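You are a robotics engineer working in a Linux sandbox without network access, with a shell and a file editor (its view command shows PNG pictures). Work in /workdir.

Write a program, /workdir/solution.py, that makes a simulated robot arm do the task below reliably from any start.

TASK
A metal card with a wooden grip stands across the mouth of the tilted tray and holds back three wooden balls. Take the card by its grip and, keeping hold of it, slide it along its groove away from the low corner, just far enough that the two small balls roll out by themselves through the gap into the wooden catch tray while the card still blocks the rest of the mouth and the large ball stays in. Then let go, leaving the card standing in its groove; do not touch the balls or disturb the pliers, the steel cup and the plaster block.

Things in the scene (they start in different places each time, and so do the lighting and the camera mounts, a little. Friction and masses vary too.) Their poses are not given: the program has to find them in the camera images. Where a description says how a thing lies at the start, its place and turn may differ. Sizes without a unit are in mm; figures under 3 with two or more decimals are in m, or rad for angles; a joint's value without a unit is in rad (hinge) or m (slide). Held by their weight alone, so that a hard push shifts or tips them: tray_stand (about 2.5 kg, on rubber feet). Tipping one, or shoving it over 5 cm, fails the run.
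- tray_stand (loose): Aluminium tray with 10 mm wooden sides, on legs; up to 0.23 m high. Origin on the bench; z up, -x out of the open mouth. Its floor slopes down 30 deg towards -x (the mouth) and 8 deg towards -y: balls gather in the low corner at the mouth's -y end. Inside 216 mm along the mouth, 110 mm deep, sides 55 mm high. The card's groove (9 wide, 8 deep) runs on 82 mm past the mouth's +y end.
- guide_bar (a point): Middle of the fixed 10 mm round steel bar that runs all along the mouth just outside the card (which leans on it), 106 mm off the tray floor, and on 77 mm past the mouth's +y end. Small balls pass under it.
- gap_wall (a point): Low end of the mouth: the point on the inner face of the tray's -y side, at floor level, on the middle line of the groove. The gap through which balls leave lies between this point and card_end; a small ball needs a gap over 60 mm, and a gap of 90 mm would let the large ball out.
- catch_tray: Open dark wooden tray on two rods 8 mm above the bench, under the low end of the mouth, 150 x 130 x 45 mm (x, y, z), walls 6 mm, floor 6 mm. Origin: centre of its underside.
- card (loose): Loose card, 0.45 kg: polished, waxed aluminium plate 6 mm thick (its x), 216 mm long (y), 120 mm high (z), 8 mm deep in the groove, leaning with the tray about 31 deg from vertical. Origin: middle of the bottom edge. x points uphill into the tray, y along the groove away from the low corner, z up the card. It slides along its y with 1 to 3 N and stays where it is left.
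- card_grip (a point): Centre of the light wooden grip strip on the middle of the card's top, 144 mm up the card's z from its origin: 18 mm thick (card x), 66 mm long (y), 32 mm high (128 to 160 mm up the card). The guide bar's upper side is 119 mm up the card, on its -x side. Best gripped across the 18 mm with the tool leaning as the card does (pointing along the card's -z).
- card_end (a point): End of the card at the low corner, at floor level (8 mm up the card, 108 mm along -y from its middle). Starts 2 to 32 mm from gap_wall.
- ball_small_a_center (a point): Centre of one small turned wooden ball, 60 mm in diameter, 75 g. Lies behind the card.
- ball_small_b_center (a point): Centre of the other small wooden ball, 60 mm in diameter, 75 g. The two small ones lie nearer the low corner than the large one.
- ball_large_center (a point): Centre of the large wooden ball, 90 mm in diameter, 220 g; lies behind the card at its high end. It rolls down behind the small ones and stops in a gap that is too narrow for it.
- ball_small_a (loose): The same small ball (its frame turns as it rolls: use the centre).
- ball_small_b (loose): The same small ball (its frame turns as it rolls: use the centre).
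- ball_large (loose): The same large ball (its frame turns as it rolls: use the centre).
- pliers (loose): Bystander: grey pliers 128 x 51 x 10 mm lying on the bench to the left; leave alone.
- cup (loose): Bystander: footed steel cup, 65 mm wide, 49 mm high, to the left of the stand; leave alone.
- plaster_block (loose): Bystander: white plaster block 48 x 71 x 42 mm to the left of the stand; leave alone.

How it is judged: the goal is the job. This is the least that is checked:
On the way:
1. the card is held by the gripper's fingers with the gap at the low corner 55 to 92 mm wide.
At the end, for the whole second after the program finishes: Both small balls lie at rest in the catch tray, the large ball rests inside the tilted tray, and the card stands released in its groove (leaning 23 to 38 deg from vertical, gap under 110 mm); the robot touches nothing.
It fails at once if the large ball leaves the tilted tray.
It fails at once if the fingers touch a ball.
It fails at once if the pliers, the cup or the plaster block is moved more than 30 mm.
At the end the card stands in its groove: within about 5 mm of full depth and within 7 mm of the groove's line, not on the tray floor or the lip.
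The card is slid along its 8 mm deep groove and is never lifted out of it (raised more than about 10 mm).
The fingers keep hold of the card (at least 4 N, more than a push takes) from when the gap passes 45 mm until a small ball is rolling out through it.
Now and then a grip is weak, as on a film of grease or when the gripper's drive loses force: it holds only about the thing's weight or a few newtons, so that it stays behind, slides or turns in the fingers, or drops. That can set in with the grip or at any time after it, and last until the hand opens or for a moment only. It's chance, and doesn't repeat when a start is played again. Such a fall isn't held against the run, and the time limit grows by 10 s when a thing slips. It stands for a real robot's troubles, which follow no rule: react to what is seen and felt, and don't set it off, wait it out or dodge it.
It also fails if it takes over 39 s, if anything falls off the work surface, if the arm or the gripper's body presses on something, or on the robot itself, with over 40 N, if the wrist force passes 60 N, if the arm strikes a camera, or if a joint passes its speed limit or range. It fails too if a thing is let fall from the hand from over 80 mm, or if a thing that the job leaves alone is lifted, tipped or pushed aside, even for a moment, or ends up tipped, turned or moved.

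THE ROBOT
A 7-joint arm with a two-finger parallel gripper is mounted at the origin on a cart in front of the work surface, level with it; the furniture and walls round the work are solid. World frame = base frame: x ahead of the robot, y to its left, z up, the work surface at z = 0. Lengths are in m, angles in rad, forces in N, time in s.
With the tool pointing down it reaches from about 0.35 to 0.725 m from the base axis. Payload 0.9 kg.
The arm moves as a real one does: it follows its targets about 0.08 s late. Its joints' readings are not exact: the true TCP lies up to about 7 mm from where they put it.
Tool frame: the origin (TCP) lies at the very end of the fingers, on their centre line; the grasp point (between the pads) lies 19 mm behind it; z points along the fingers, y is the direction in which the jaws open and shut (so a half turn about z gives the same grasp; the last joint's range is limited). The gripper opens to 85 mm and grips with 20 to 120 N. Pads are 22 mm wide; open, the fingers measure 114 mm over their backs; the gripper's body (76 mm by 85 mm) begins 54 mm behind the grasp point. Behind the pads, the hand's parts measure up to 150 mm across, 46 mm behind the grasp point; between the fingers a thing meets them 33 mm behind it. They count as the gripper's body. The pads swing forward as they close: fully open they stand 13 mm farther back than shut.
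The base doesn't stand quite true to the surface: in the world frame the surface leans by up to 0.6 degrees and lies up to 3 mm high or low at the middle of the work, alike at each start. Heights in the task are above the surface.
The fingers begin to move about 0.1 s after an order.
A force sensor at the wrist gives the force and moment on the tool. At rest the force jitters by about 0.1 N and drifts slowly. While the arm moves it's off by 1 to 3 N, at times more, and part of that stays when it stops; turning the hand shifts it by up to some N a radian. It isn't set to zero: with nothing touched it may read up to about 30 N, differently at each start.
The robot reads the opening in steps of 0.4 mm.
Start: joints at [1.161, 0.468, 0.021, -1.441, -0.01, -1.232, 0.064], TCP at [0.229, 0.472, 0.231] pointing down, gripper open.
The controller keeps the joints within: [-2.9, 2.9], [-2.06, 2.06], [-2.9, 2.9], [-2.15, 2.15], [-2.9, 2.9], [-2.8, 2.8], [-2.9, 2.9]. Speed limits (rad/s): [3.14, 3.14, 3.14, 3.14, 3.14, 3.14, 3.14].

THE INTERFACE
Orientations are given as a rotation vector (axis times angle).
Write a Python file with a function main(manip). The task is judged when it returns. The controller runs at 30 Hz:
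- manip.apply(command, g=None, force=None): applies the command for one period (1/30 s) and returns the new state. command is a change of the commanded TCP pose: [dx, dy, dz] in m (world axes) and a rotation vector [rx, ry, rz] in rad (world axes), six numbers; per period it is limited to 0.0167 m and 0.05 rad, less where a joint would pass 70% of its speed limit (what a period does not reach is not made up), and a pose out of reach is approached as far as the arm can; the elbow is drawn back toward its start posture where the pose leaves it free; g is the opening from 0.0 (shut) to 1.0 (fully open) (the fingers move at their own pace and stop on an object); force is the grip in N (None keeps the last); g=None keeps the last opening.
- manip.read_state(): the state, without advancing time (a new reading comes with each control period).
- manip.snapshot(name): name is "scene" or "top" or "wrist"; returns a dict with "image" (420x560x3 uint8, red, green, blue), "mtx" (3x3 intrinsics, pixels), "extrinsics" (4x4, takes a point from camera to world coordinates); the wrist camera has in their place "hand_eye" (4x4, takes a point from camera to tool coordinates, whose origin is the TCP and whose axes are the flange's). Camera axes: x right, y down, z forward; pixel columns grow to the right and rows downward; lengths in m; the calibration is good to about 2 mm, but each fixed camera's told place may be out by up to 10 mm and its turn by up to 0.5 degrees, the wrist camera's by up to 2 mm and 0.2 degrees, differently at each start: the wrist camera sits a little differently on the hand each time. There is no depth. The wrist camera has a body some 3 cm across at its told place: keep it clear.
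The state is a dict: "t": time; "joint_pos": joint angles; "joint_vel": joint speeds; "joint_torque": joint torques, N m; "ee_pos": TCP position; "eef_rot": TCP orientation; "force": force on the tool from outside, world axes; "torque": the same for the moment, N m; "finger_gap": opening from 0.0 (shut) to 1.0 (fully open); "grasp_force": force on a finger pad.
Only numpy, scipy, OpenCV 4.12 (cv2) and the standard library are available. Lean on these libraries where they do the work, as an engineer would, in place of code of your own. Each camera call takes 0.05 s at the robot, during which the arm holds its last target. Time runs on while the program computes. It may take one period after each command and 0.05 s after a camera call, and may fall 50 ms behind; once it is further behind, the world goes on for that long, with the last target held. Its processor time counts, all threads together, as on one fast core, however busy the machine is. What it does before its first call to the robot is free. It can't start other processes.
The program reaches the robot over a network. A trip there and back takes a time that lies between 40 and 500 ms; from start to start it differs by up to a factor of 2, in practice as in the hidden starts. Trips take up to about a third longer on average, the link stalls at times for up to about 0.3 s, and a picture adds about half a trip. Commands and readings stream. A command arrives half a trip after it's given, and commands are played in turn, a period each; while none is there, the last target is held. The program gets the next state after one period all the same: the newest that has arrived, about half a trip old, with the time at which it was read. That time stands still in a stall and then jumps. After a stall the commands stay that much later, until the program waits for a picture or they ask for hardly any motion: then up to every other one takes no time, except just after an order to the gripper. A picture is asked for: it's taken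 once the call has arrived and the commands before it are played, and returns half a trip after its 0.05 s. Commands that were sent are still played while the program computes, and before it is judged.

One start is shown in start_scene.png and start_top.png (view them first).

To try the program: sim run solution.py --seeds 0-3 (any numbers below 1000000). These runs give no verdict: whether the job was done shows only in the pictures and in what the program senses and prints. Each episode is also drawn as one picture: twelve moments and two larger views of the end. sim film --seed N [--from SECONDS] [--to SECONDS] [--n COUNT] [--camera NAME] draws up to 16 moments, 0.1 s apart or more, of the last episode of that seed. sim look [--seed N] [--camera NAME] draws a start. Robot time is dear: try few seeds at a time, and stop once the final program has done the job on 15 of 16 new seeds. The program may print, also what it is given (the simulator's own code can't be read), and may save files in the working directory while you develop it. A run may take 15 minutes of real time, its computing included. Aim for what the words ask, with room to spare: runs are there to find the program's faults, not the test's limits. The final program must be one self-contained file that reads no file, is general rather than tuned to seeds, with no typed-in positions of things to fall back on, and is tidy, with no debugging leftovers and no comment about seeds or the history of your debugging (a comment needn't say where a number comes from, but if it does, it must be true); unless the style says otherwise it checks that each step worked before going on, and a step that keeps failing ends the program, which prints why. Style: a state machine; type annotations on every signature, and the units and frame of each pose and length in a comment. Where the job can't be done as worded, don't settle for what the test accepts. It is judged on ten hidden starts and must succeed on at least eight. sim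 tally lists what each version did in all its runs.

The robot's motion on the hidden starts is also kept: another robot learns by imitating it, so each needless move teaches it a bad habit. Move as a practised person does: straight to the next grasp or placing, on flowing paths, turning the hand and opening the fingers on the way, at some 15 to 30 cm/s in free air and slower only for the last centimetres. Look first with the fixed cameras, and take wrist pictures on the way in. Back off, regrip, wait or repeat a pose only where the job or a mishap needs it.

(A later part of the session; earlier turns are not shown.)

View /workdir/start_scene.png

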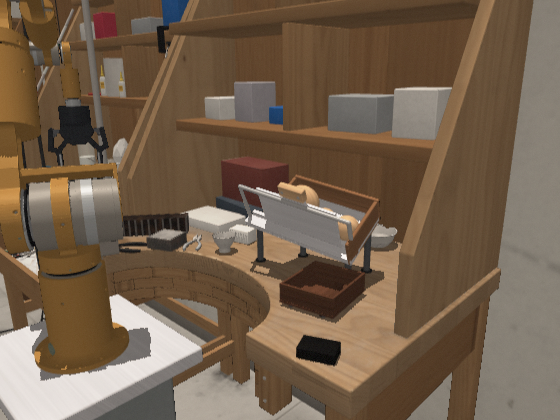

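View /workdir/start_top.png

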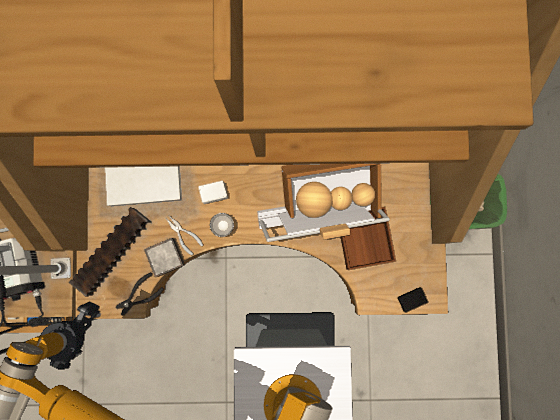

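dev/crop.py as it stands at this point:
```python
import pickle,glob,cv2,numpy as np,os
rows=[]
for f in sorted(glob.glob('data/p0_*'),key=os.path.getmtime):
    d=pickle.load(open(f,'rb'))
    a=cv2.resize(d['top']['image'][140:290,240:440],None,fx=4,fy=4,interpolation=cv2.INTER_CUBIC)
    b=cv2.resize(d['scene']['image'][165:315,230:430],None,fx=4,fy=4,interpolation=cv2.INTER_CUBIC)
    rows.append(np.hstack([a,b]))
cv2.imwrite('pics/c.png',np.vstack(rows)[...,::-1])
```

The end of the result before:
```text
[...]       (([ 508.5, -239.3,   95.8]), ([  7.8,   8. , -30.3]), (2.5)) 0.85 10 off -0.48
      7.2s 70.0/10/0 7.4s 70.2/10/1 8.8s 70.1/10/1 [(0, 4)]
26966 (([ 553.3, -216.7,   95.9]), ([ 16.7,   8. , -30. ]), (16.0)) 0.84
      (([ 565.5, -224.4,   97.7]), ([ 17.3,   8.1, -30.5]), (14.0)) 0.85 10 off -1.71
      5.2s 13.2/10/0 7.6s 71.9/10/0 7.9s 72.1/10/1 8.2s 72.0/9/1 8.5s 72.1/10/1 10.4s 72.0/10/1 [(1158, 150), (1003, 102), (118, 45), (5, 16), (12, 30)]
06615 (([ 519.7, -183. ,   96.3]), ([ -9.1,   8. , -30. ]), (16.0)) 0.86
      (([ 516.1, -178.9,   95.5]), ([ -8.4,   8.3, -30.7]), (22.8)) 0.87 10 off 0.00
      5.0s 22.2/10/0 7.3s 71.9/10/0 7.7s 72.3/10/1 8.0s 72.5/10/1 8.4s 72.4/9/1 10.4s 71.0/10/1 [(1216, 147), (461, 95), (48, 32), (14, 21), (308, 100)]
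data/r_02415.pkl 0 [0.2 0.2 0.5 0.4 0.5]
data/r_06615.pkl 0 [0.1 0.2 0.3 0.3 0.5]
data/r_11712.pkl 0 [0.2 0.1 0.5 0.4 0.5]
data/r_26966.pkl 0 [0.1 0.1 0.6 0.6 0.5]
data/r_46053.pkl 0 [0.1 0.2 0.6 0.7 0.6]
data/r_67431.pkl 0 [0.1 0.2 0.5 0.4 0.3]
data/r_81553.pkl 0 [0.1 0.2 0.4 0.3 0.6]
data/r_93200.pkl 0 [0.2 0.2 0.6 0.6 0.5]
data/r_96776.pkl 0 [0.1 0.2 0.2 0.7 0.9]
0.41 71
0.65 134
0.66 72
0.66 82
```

```bash
cd /workdir; sim run solution.py --seeds 5000-5007
cat > dev/ends.py <<'E'
import cv2,glob,sys,numpy as np
O=[]
for s in range(int(sys.argv[1]),int(sys.argv[1])+8):
    I=cv2.imread(glob.glob(f'pics/film_*_{s}.png')[-1])[675:];I=cv2.resize(I,None,fx=.8,fy=.8,interpolation=cv2.INTER_AREA);cv2.putText(I,str(s),(500,50),0,1,(255,255,255),2);O.append(I)
cv2.imwrite('pics/c.png',np.vstack([np.hstack(O[i:i+2]) for i in range(0,8,2)]))
E
python3 dev/ends.py 5000
```

View /workdir/pics/c.png

```text
seed 5000: ran (10.37 s, 0.16 s of it while the program computed)
  peaks (forces smoothed over 0.04 s; joint_speed as a share of its limit): {'wrist_N': 10.35, 'joint_speed': 0.16}
  printed:
    3.8 s: card found, gap 16 mm
    9.0 s: small balls out, card left at gap 70 mm
seed 5001: ran (10.29 s, 0.07 s of it while the program computed)
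  peaks (forces smoothed over 0.04 s; joint_speed as a share of its limit): {'wrist_N': 4.96, 'joint_speed': 0.16}
  printed:
    3.7 s: card found, gap 29 mm
    8.9 s: small balls out, card left at gap 70 mm
seed 5002: ran (10.02 s, 0.12 s of it while the program computed)
  peaks (forces smoothed over 0.04 s; joint_speed as a share of its limit): {'wrist_N': 5.01, 'joint_speed': 0.16}
  printed:
    3.7 s: card found, gap 29 mm
    8.7 s: small balls out, card left at gap 71 mm
seed 5003: ran (10.46 s, 0.05 s of it while the program computed)
  peaks (forces smoothed over 0.04 s; joint_speed as a share of its limit): {'wrist_N': 5.03, 'joint_speed': 0.15}
  printed:
    3.9 s: card found, gap 5 mm
    9.1 s: small balls out, card left at gap 71 mm
seed 5004: ran (10.52 s, 0.12 s of it while the program computed)
  peaks (forces smoothed over 0.04 s; joint_speed as a share of its limit): {'wrist_N': 5.79, 'joint_speed': 0.17}
  printed:
    4.1 s: card found, gap 13 mm
    9.2 s: small balls out, card left at gap 71 mm
seed 5005: ran (10.49 s, 0.06 s of it while the program computed)
  peaks (forces smoothed over 0.04 s; joint_speed as a share of its limit): {'wrist_N': 4.41, 'joint_speed': 0.16}
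  printed:
    4.0 s: card found, gap 18 mm
    9.1 s: small balls out, card left at gap 70 mm
seed 5006: ran (10.18 s, 0.19 s of it while the program computed)
  peaks (forces smoothed over 0.04 s; joint_speed as a share of its limit): {'wrist_N': 9.75, 'joint_speed': 0.16}
  printed:
    3.9 s: card found, gap 21 mm
    8.8 s: small balls out, card left at gap 71 mm
seed 5007: ran (10.27 s, 0.2 s of it while the program computed)
  peaks (forces smoothed over 0.04 s; joint_speed as a share of its limit): {'wrist_N': 4.65, 'joint_speed': 0.16}
  printed:
    3.8 s: card found, gap 22 mm
    8.9 s: small balls out, card left at gap 70 mm
seed 5000 drawn, picture: /workdir/pics/film_22_5000.png
seed 5001 drawn, picture: /workdir/pics/film_22_5001.png
seed 5002 drawn, picture: /workdir/pics/film_22_5002.png
seed 5003 drawn, picture: /workdir/pics/film_22_5003.png
seed 5004 drawn, picture: /workdir/pics/film_22_5004.png
seed 5005 drawn, picture: /workdir/pics/film_22_5005.png
seed 5006 drawn, picture: /workdir/pics/film_22_5006.png
seed 5007 drawn, picture: /workdir/pics/film_22_5007.png
8 run
```

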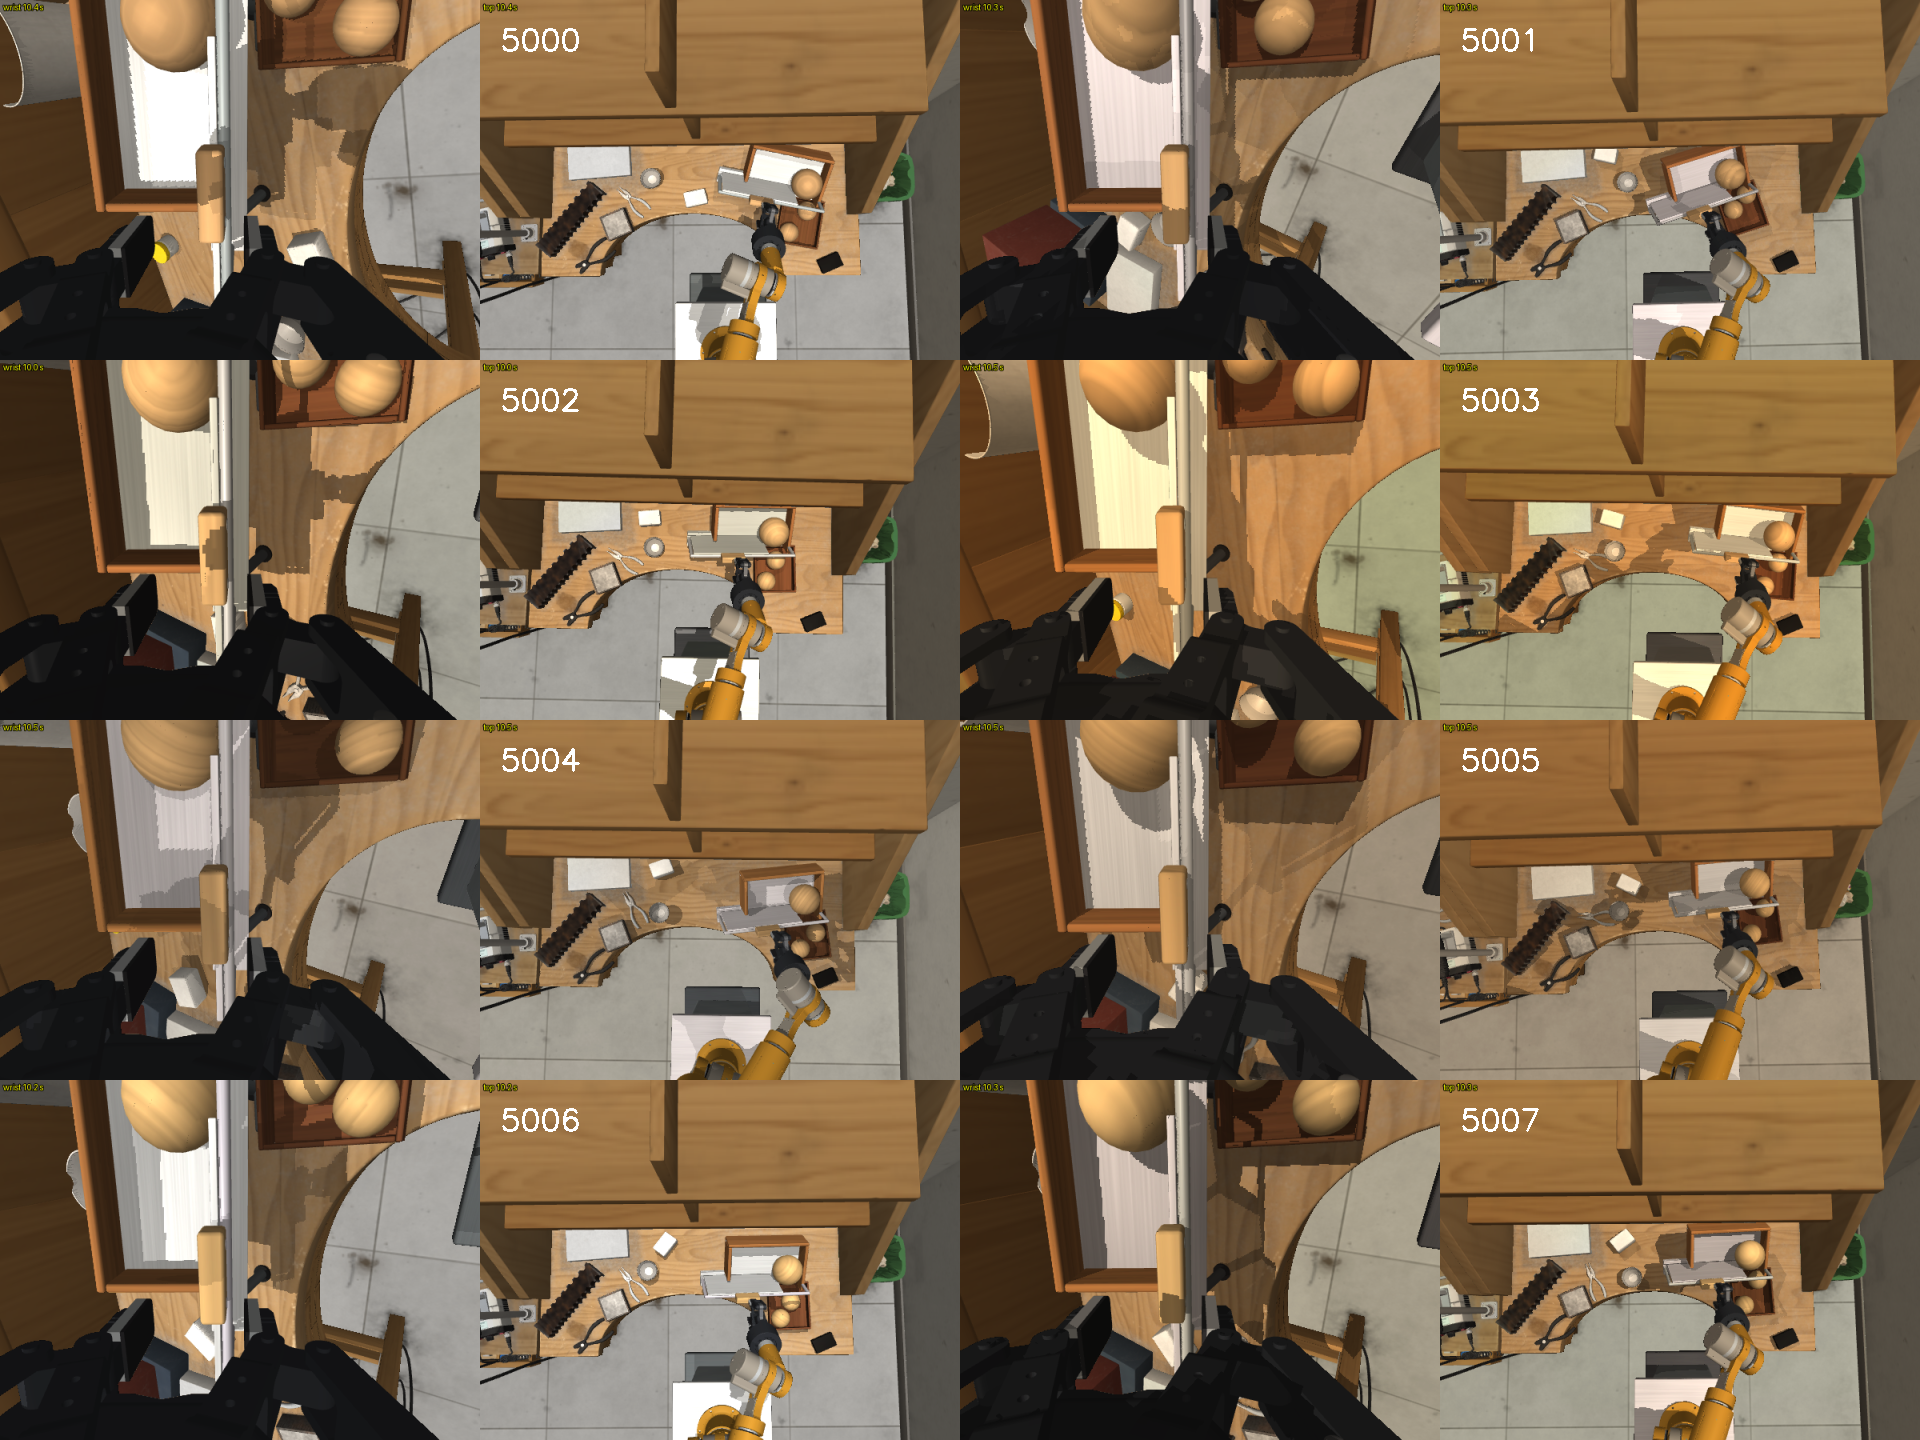

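```bash
cd /workdir; sim run solution.py --seeds 5008-5015 | grep -v drawn; python3 dev/ends.py 5008; python3 - <<'E'
import cv2,glob,numpy as np
O=[]
for s in range(5000,5016):
    I=cv2.imread(glob.glob(f'pics/film_*_{s}.png')[-1])[535:635,1020:1140];I=cv2.resize(I,None,fx=3.5,fy=3.5,interpolation=cv2.INTER_CUBIC);I=(255*(I/255)**.7).astype(np.uint8);cv2.putText(I,str(s),(5,25),0,.8,(255,255,255),2);O.append(I)
cv2.imwrite('pics/s.png',np.vstack([np.hstack(O[i:i+4]) for i in range(0,16,4)]))
E
```

View /workdir/pics/c.png

View /workdir/pics/s.png

```text
seed 5008: ran (9.94 s, 0.17 s of it while the program computed)
  peaks (forces smoothed over 0.04 s; joint_speed as a share of its limit): {'wrist_N': 4.95, 'joint_speed': 0.17}
  printed:
    3.6 s: card found, gap 25 mm
    8.6 s: small balls out, card left at gap 70 mm
seed 5009: ran (11.11 s, 0.15 s of it while the program computed)
  peaks (forces smoothed over 0.04 s; joint_speed as a share of its limit): {'wrist_N': 5.43, 'joint_speed': 0.16}
  printed:
    4.2 s: card found, gap 5 mm
    9.8 s: small balls out, card left at gap 70 mm
seed 5010: ran (11.22 s, 0.07 s of it while the program computed)
  peaks (forces smoothed over 0.04 s; joint_speed as a share of its limit): {'wrist_N': 8.19, 'joint_speed': 0.15}
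  printed:
    3.9 s: card found, gap 17 mm
    9.8 s: small balls out, card left at gap 70 mm
seed 5011: ran (10.76 s, 0.07 s of it while the program computed)
  peaks (forces smoothed over 0.04 s; joint_speed as a share of its limit): {'wrist_N': 4.98, 'joint_speed': 0.2}
  printed:
    3.7 s: card found, gap 8 mm
    9.4 s: small balls out, card left at gap 70 mm
seed 5012: ran (9.94 s, 0.07 s of it while the program computed)
  peaks (forces smoothed over 0.04 s; joint_speed as a share of its limit): {'wrist_N': 5.5, 'joint_speed': 0.16}
  printed:
    3.6 s: card found, gap 29 mm
    8.6 s: small balls out, card left at gap 71 mm
seed 5013: ran (10.42 s, 0.13 s of it while the program computed)
  peaks (forces smoothed over 0.04 s; joint_speed as a share of its limit): {'wrist_N': 5.26, 'joint_speed': 0.15}
  printed:
    3.9 s: card found, gap 5 mm
    9.1 s: small balls out, card left at gap 71 mm
seed 5014: ran (10.51 s, 0.16 s of it while the program computed)
  peaks (forces smoothed over 0.04 s; joint_speed as a share of its limit): {'wrist_N': 4.61, 'joint_speed': 0.15}
  printed:
    3.8 s: card found, gap 27 mm
    9.1 s: small balls out, card left at gap 71 mm
seed 5015: ran (10.17 s, 0.06 s of it while the program computed)
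  peaks (forces smoothed over 0.04 s; joint_speed as a share of its limit): {'wrist_N': 4.99, 'joint_speed': 0.16}
  printed:
    4.1 s: card found, gap 24 mm
    8.8 s: small balls out, card left at gap 72 mm
8 run
```

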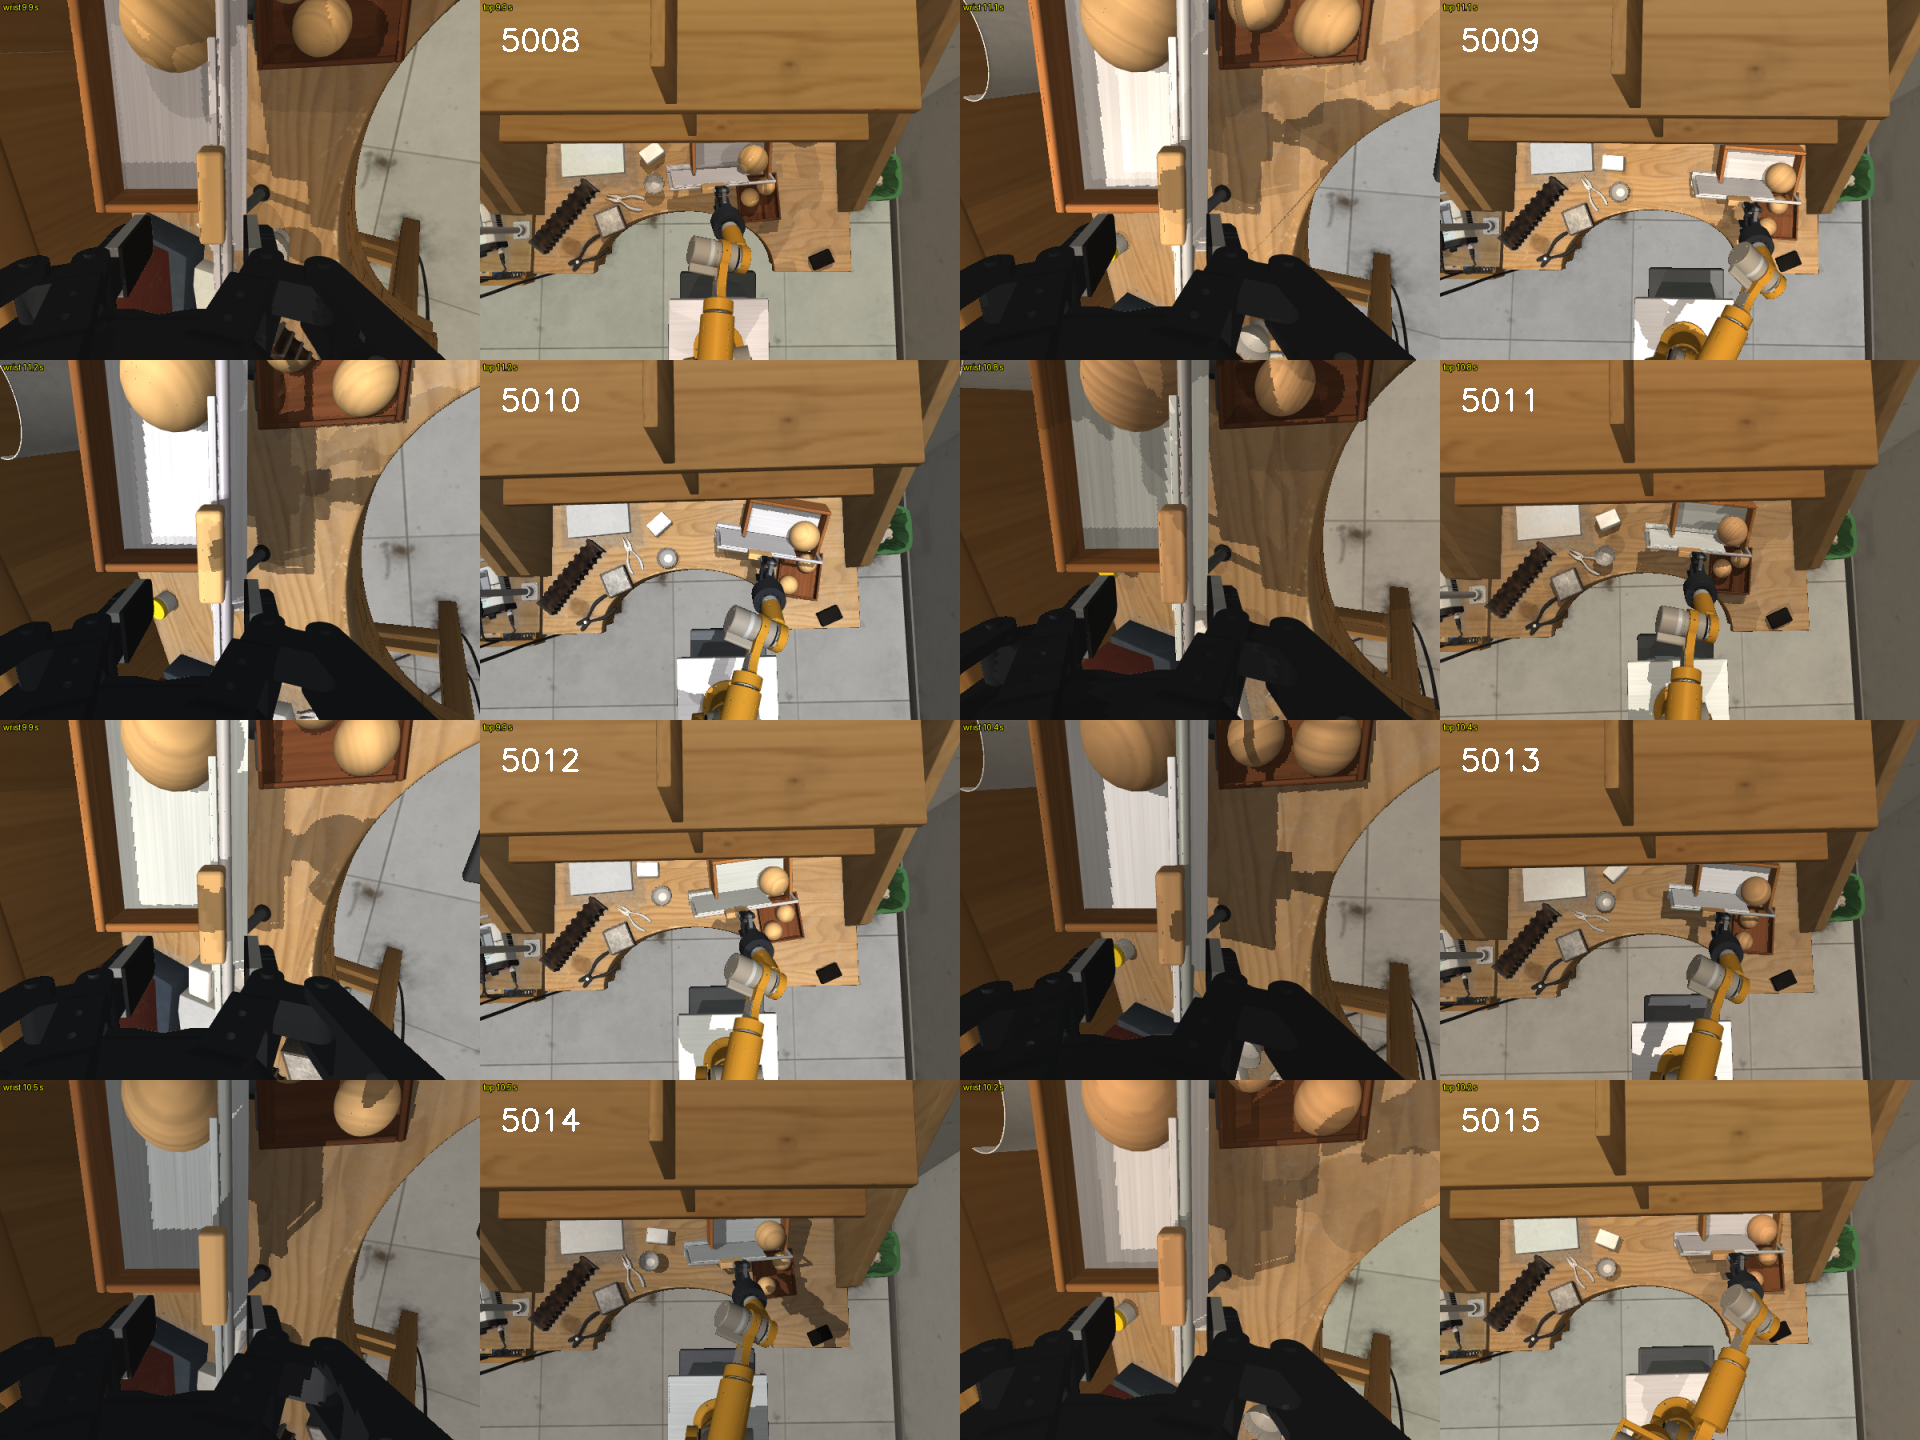

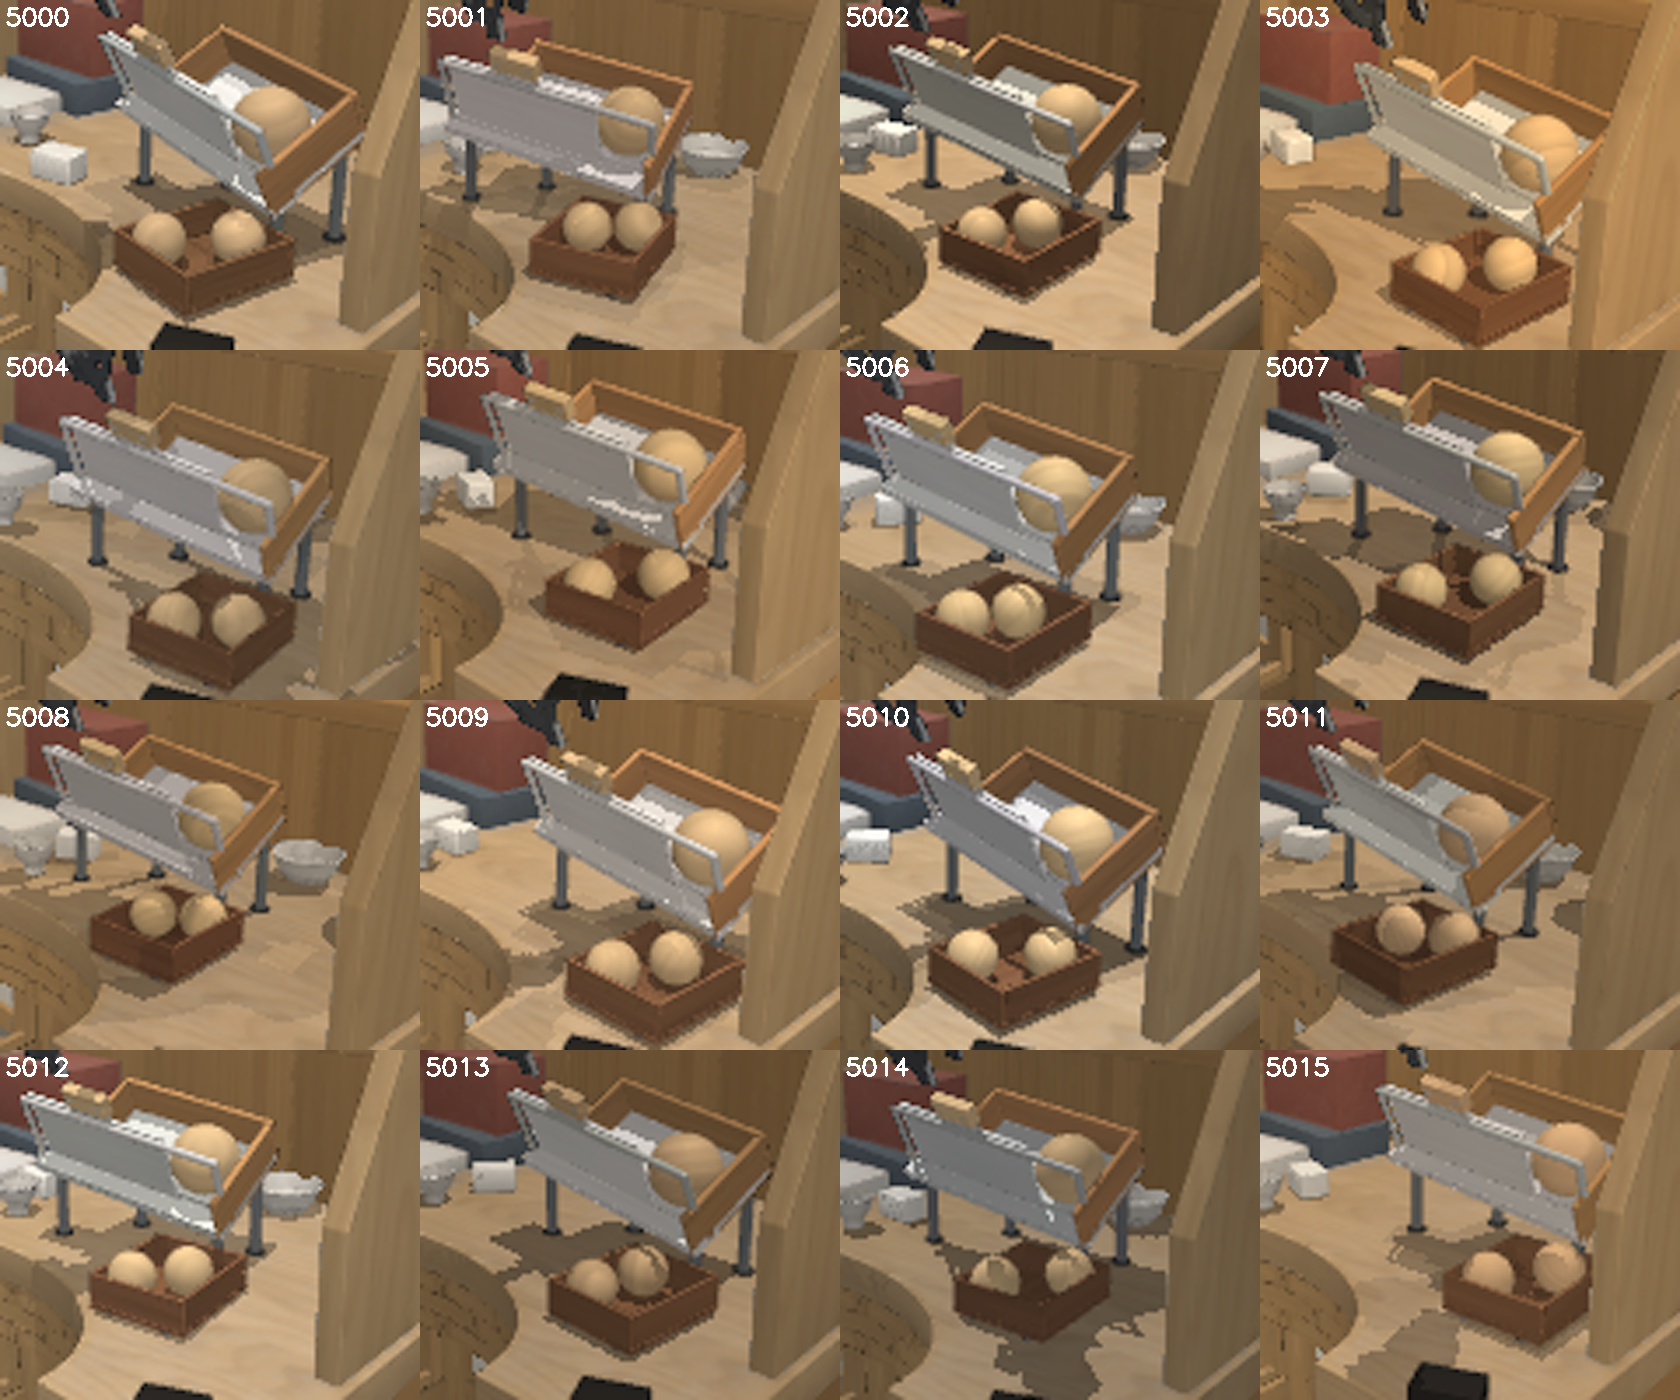

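```bash
cd /workdir; sim tally; python3 - <<'E'
import ast
t=ast.parse(open('solution.py').read())
print([f.name for f in ast.walk(t) if isinstance(f,ast.FunctionDef) and (f.returns is None or any(a.annotation is None and a.arg!='self' for a in f.args.args))])
E
grep -niE "seed|open\(|pickle|debug" solution.py; sed -n '/state machine$/,$p' solution.py
```

```text
version 1, dev/probe0.py: 2 runs, on seeds 0-1; peak wrist force 0 N, highest fall 0 mm, largest shift of a thing to be left alone 0 mm
version 2, dev/probe1.py: 2 runs, on seeds 0-1; peak wrist force 1 N, highest fall 0 mm, largest shift of a thing to be left alone 0 mm
version 3, dev/run.py: 2 runs, on seeds 1-2; peak wrist force 19 N, highest fall 78 mm, largest shift of a thing to be left alone 0 mm
version 4, dev/run.py: 3 runs, on seeds 18,54,71; peak wrist force 19 N, highest fall 59 mm, largest shift of a thing to be left alone 0 mm
version 5, dev/runf.py: 1 runs, on seeds 20; peak wrist force 9 N, highest fall 52 mm, largest shift of a thing to be left alone 0 mm
version 6, dev/runf.py: 1 runs, on seeds 59; peak wrist force 24 N, highest fall 74 mm, largest shift of a thing to be left alone 0 mm
version 7, dev/runf.py: 1 runs, on seeds 82; peak wrist force 10 N, highest fall 64 mm, largest shift of a thing to be left alone 0 mm
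version 8, dev/runf.py: 1 runs, on seeds 25; peak wrist force 5 N, highest fall 73 mm, largest shift of a thing to be left alone 0 mm
version 9, dev/run.py: 1 runs, on seeds 59; peak wrist force 5 N, highest fall 64 mm, largest shift of a thing to be left alone 0 mm
version 10, solution.py as it stands: 16 runs, on seeds 5000-5015; peak wrist force 10 N, highest fall 85 mm, largest shift of a thing to be left alone 0 mm
[]
# ------------------------------------------------------------------------------- state machine

TOOL_IN_TRAY = np.column_stack([-Y, -X, -Z])  # jaws across the card, wrist camera towards the low corner
GRASP_X, GRASP_Z = -0.001, 0.123  # TCP, m, tray frame: in the card's plane, 12 mm above the guide bar
LOOK_RISE = 0.11                  # m above the grasp along tray z: the wrist camera sees the whole tray
CLEAR_RISE = 0.07                 # m above the grasp along tray z: the fingers are well clear of the grip
CLEAR_OPENING = 0.046             # m between the pads when going on and off the grip
POSE_TOLERANCE = 0.005            # m: a TCP this near to where it should be counts as there
TARGET_GAP = 0.071                # m along tray y: lets a 60 mm ball pass freely, far short of the 90 mm one
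PASSING_GAP = 0.063               # m along tray y: from here on the small balls can be expected to leave
GAP_STEP = 0.004                  # m along tray y: widening when they don't
NEAR_SPEED, SLIDE_SPEED = 0.17, 0.06  # m/s: going on and off the grip, drawing the card
CONTACT_TIMES = (0.15, 0.3)       # s after the order to close: the pads near the grip, and reach it
PAD_SWING = 0.001                 # m along tool z
FIRST_GIVE = 0.0001               # m per N of binding force left by the grasp
GIVE_RATE = 0.0003                # m/s per N of binding force
MAX_GIVE = 0.002                  # m along tray x and z
SQUEEZE, FIRM_SQUEEZE = 25.0, 45.0  # N on the grip: at first, and after a slip
BUMP_FORCE, JAM_FORCE = 10.0, 30.0  # N at the wrist: stops the descent, stops the slide
RETRIES = 3


class Phase(Enum):
    SURVEY = auto()
    APPROACH = auto()
    SIGHT = auto()
    DESCEND = auto()
    GRASP = auto()
    SLIDE = auto()
    WATCH = auto()
    REGRIP = auto()
    RELEASE = auto()
    VERIFY = auto()
    DONE = auto()


class Failure(Exception):
    """A step can't be made to work."""


class Job:
    """Each phase is a method that does its step, checks it and returns the next phase."""

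    def __init__(self, manip: Any) -> None:
        self.arm = Arm(manip)
        self.tray: Optional[Tray] = None
        self.target_gap = TARGET_GAP  # m, tray y
        self.squeeze = SQUEEZE
        self.mishaps: Counter[str] = Counter()

    def run(self) -> None:
        steps: dict[Phase, Callable[[], Phase]] = {
            Phase.SURVEY: self.survey, Phase.APPROACH: self.approach, Phase.SIGHT: self.sight,
            Phase.DESCEND: self.descend, Phase.GRASP: self.grasp, Phase.SLIDE: self.slide,
            Phase.WATCH: self.watch, Phase.REGRIP: self.regrip, Phase.RELEASE: self.release,
            Phase.VERIFY: self.verify,
        }
        phase = Phase.SURVEY
        try:
            while phase is not Phase.DONE:
                phase = steps[phase]()
        except Failure as failure:
            print(f"Giving up in {phase.name}: {failure}")
            self.open_fingers()

    def retry(self, reason: str, phase: Phase) -> Phase:
        """Go on with the given phase after a mishap, unless the same one keeps happening."""
        self.mishaps[reason] += 1
        if self.mishaps[reason] > RETRIES:
            raise Failure(reason)
        print(f"{self.arm.time:.1f} s: {reason}; next {phase.name}")
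        return phase

    def hand_pose(self, gap: float, rise: float) -> tuple[Array, Rotation]:
        """The TCP pose (m, world) rise (m, tray z) above the grasp of a card at the given gap (m, tray y)."""
        position = self.tray.to_world([GRASP_X, gap + CARD_HALF, GRASP_Z + rise])
        return position, Rotation.from_matrix(self.tray.axes @ TOOL_IN_TRAY)

    def find_card(self, view: View) -> bool:
        """Update the gap from a wrist picture; False if the grip isn't seen."""
        gap = measure_gap(view, self.tray)
        if gap is not None:
            self.tray = replace(self.tray, gap=gap)
        return gap is not None

    def holding(self) -> bool:
        return abs(self.arm.opening - GRIP_THICK) < 0.004 and self.arm.state["grasp_force"] > SQUEEZE / 2

    def binding_force(self) -> Array:
        """The force across the groove beyond what the card's weight and a light seating explain (N, tray axes)."""
        force = self.arm.force @ self.tray.axes
        return force - np.clip(force, [-4, -np.inf, -2], [2, np.inf, 5])

    def open_fingers(self) -> bool:
        """Open to CLEAR_OPENING; True as soon as the pads are off the grip."""
        deadline = self.arm.time + 2.0
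        while self.arm.time < deadline:
            self.arm.step(self.arm.position, self.arm.rotation, CLEAR_OPENING)
            if self.arm.opening > GRIP_THICK + 0.008:
                return True
        return False

    def survey(self) -> Phase:
        """Find the stand roughly, from above."""
        self.tray = locate_from_top(self.arm.fixed_view("top"))
        if self.tray is None:
            return self.retry("the top camera doesn't show the tray", Phase.SURVEY)
        return Phase.APPROACH

    def approach(self) -> Phase:
        """Bring the hand over the card, leaning as it does; the wrist picture then checks where it has got to."""
        self.arm.swing(*self.hand_pose(min(self.tray.gap, START_GAP_MAX), LOOK_RISE), CLEAR_OPENING)
        return Phase.SIGHT

    def sight(self) -> Phase:
        """Measure the tray and the gap from the hand, which cancels most of the arm's own error."""
        view = self.arm.wrist_view(calibrate=True)
        tray = locate_from_wrist(view, self.tray)
        if np.linalg.norm(self.arm.state["ee_pos"] - self.arm.position) > POSE_TOLERANCE:
            self.arm.adopt_pose()
        if tray is None:
            return self.retry("the wrist camera doesn't show the tray and the grip", Phase.SIGHT)
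        self.tray = tray
        print(f"{self.arm.time:.1f} s: card found, gap {1000 * tray.gap:.0f} mm")
        return Phase.VERIFY if small_balls_gone(view, tray) else Phase.DESCEND

    def descend(self) -> Phase:
        """Go down along the card, lining up with the grip before the fingertips reach it."""
        arm, axes = self.arm, self.tray.axes
        position, rotation = self.hand_pose(self.tray.gap, 0.0)  # m, world
        start, hand = arm.position, Slerp([0, 1], Rotation.concatenate([arm.rotation, rotation]))
        way = (position - start) @ axes  # m, tray axes
        arm.zero_force()
        for share in profile(np.linalg.norm(way), NEAR_SPEED, 0.6):
            arm.step(start + axes @ (way * [early(share), early(share), share]), hand(early(share)))
            if np.linalg.norm(arm.force) > BUMP_FORCE:
                arm.shift(-share * way[2] * axes[:, 2], NEAR_SPEED)
                return self.retry("the hand met something on the way down", Phase.SIGHT)
        return Phase.GRASP

    def grasp(self) -> Phase:
        """Close on the grip, easing the hand up by as much as the pads swing forward in tightening."""
        arm = self.arm
        self.squeeze = SQUEEZE
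        start, closing, deadline = arm.position, 0.0, arm.time + 2.0  # m, world; s; s
        while arm.time < deadline:
            closing += PERIOD
            rise = np.interp(closing, CONTACT_TIMES, [0, PAD_SWING])  # m, tray z
            arm.step(start + rise * self.tray.axes[:, 2], arm.rotation, 0.0, self.squeeze)
            if self.holding():
                return Phase.SLIDE
            if arm.opening > GRIP_THICK + 0.012:
                arm.zero_force()
            elif arm.opening < GRIP_THICK + 0.002:
                deadline = min(deadline, arm.time + 0.4)
        return self.retry("the fingers didn't close firmly on the grip", Phase.REGRIP)

    def slide(self) -> Phase:
        """Draw the card along the groove, giving way across it so that it stays seated and doesn't bind."""
        arm, axes = self.arm, self.tray.axes
        start, travel = arm.position, self.target_gap - self.tray.gap  # m, world; m, tray y
        give = FIRST_GIVE * self.binding_force()  # m, tray axes
        for share in profile(abs(travel), SLIDE_SPEED, 0.4):
            give = np.clip(give + GIVE_RATE * PERIOD * self.binding_force(), -MAX_GIVE, MAX_GIVE)
            arm.step(start + axes @ (give + share * travel * Y), arm.rotation, 0.0, self.squeeze)
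            if np.linalg.norm(arm.force) > JAM_FORCE:
                return self.retry("the card jams", Phase.REGRIP)
            if not self.holding():
                break
        return Phase.WATCH

    def watch(self) -> Phase:
        """Still holding, check that the card has come along and that both small balls leave."""
        arm = self.arm
        deadline = arm.time + 2.5
        while True:
            view = arm.wrist_view()
            if not self.find_card(view):
                return self.retry("the grip isn't seen between the fingers", Phase.REGRIP)
            if small_balls_gone(view, self.tray):
                return Phase.RELEASE
            if self.tray.gap < PASSING_GAP or arm.time > deadline:
                break
        if self.tray.gap < self.target_gap - GAP_STEP:
            return self.after_slip()
        self.target_gap = min(self.target_gap + GAP_STEP, TARGET_GAP + 2 * GAP_STEP)
        return self.retry("the small balls haven't both left", Phase.SLIDE)

    def after_slip(self) -> Phase:
        """Squeeze harder and draw on while the pads are still well on the grip; otherwise grip anew."""
        grip = self.hand_pose(self.tray.gap, 0.0)[0]  # m, world
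        lag = (self.arm.position - grip) @ self.tray.axes[:, 1]  # m, tray y
        if self.holding() and self.squeeze < FIRM_SQUEEZE and lag < GRIP_HALF - 0.006:
            self.squeeze = FIRM_SQUEEZE
            return self.retry("the card stayed behind", Phase.SLIDE)
        return self.retry("the grip doesn't hold", Phase.REGRIP)

    def regrip(self) -> Phase:
        """Let go, see where the card stands, and move the open fingers along it to the grip's middle."""
        arm = self.arm
        if not self.open_fingers():
            return self.retry("the fingers don't open", Phase.REGRIP)
        view = arm.wrist_view()
        if not self.find_card(view):
            arm.shift(CLEAR_RISE * self.tray.axes[:, 2], NEAR_SPEED)
            return self.retry("the grip isn't seen from close by", Phase.APPROACH)
        if small_balls_gone(view, self.tray):
            return Phase.RELEASE
        offset = self.hand_pose(self.tray.gap, 0.0)[0] - arm.position  # m, world
        if np.linalg.norm(offset) > POSE_TOLERANCE:
            arm.shift(offset, NEAR_SPEED)
        return Phase.GRASP

    def release(self) -> Phase:
        """Let go and draw the hand back along the card."""
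        if not self.open_fingers():
            return self.retry("the fingers don't open", Phase.RELEASE)
        self.arm.shift(CLEAR_RISE * self.tray.axes[:, 2], NEAR_SPEED)
        return Phase.VERIFY

    def verify(self) -> Phase:
        """See that the card and the large ball have stayed, and that nothing moves in the catch tray."""
        view = self.arm.wrist_view()
        if not (self.find_card(view) and small_balls_gone(view, self.tray)):
            return self.retry("the card isn't seen standing with the large ball behind it", Phase.VERIFY)
        deadline = self.arm.time + 5.0
        patch = catch_tray_patch(self.arm.fixed_view("scene"), self.tray)
        while self.arm.time < deadline:
            before, patch = patch, catch_tray_patch(self.arm.fixed_view("scene"), self.tray)
            if np.count_nonzero(np.abs(patch - before) > 12) < 5:
                print(f"{self.arm.time:.1f} s: small balls out, card left at gap {1000 * self.tray.gap:.0f} mm")
                return Phase.DONE
        raise Failure("the balls in the catch tray don't come to rest")


def main(manip: Any) -> None:
    Job(manip).run()
```

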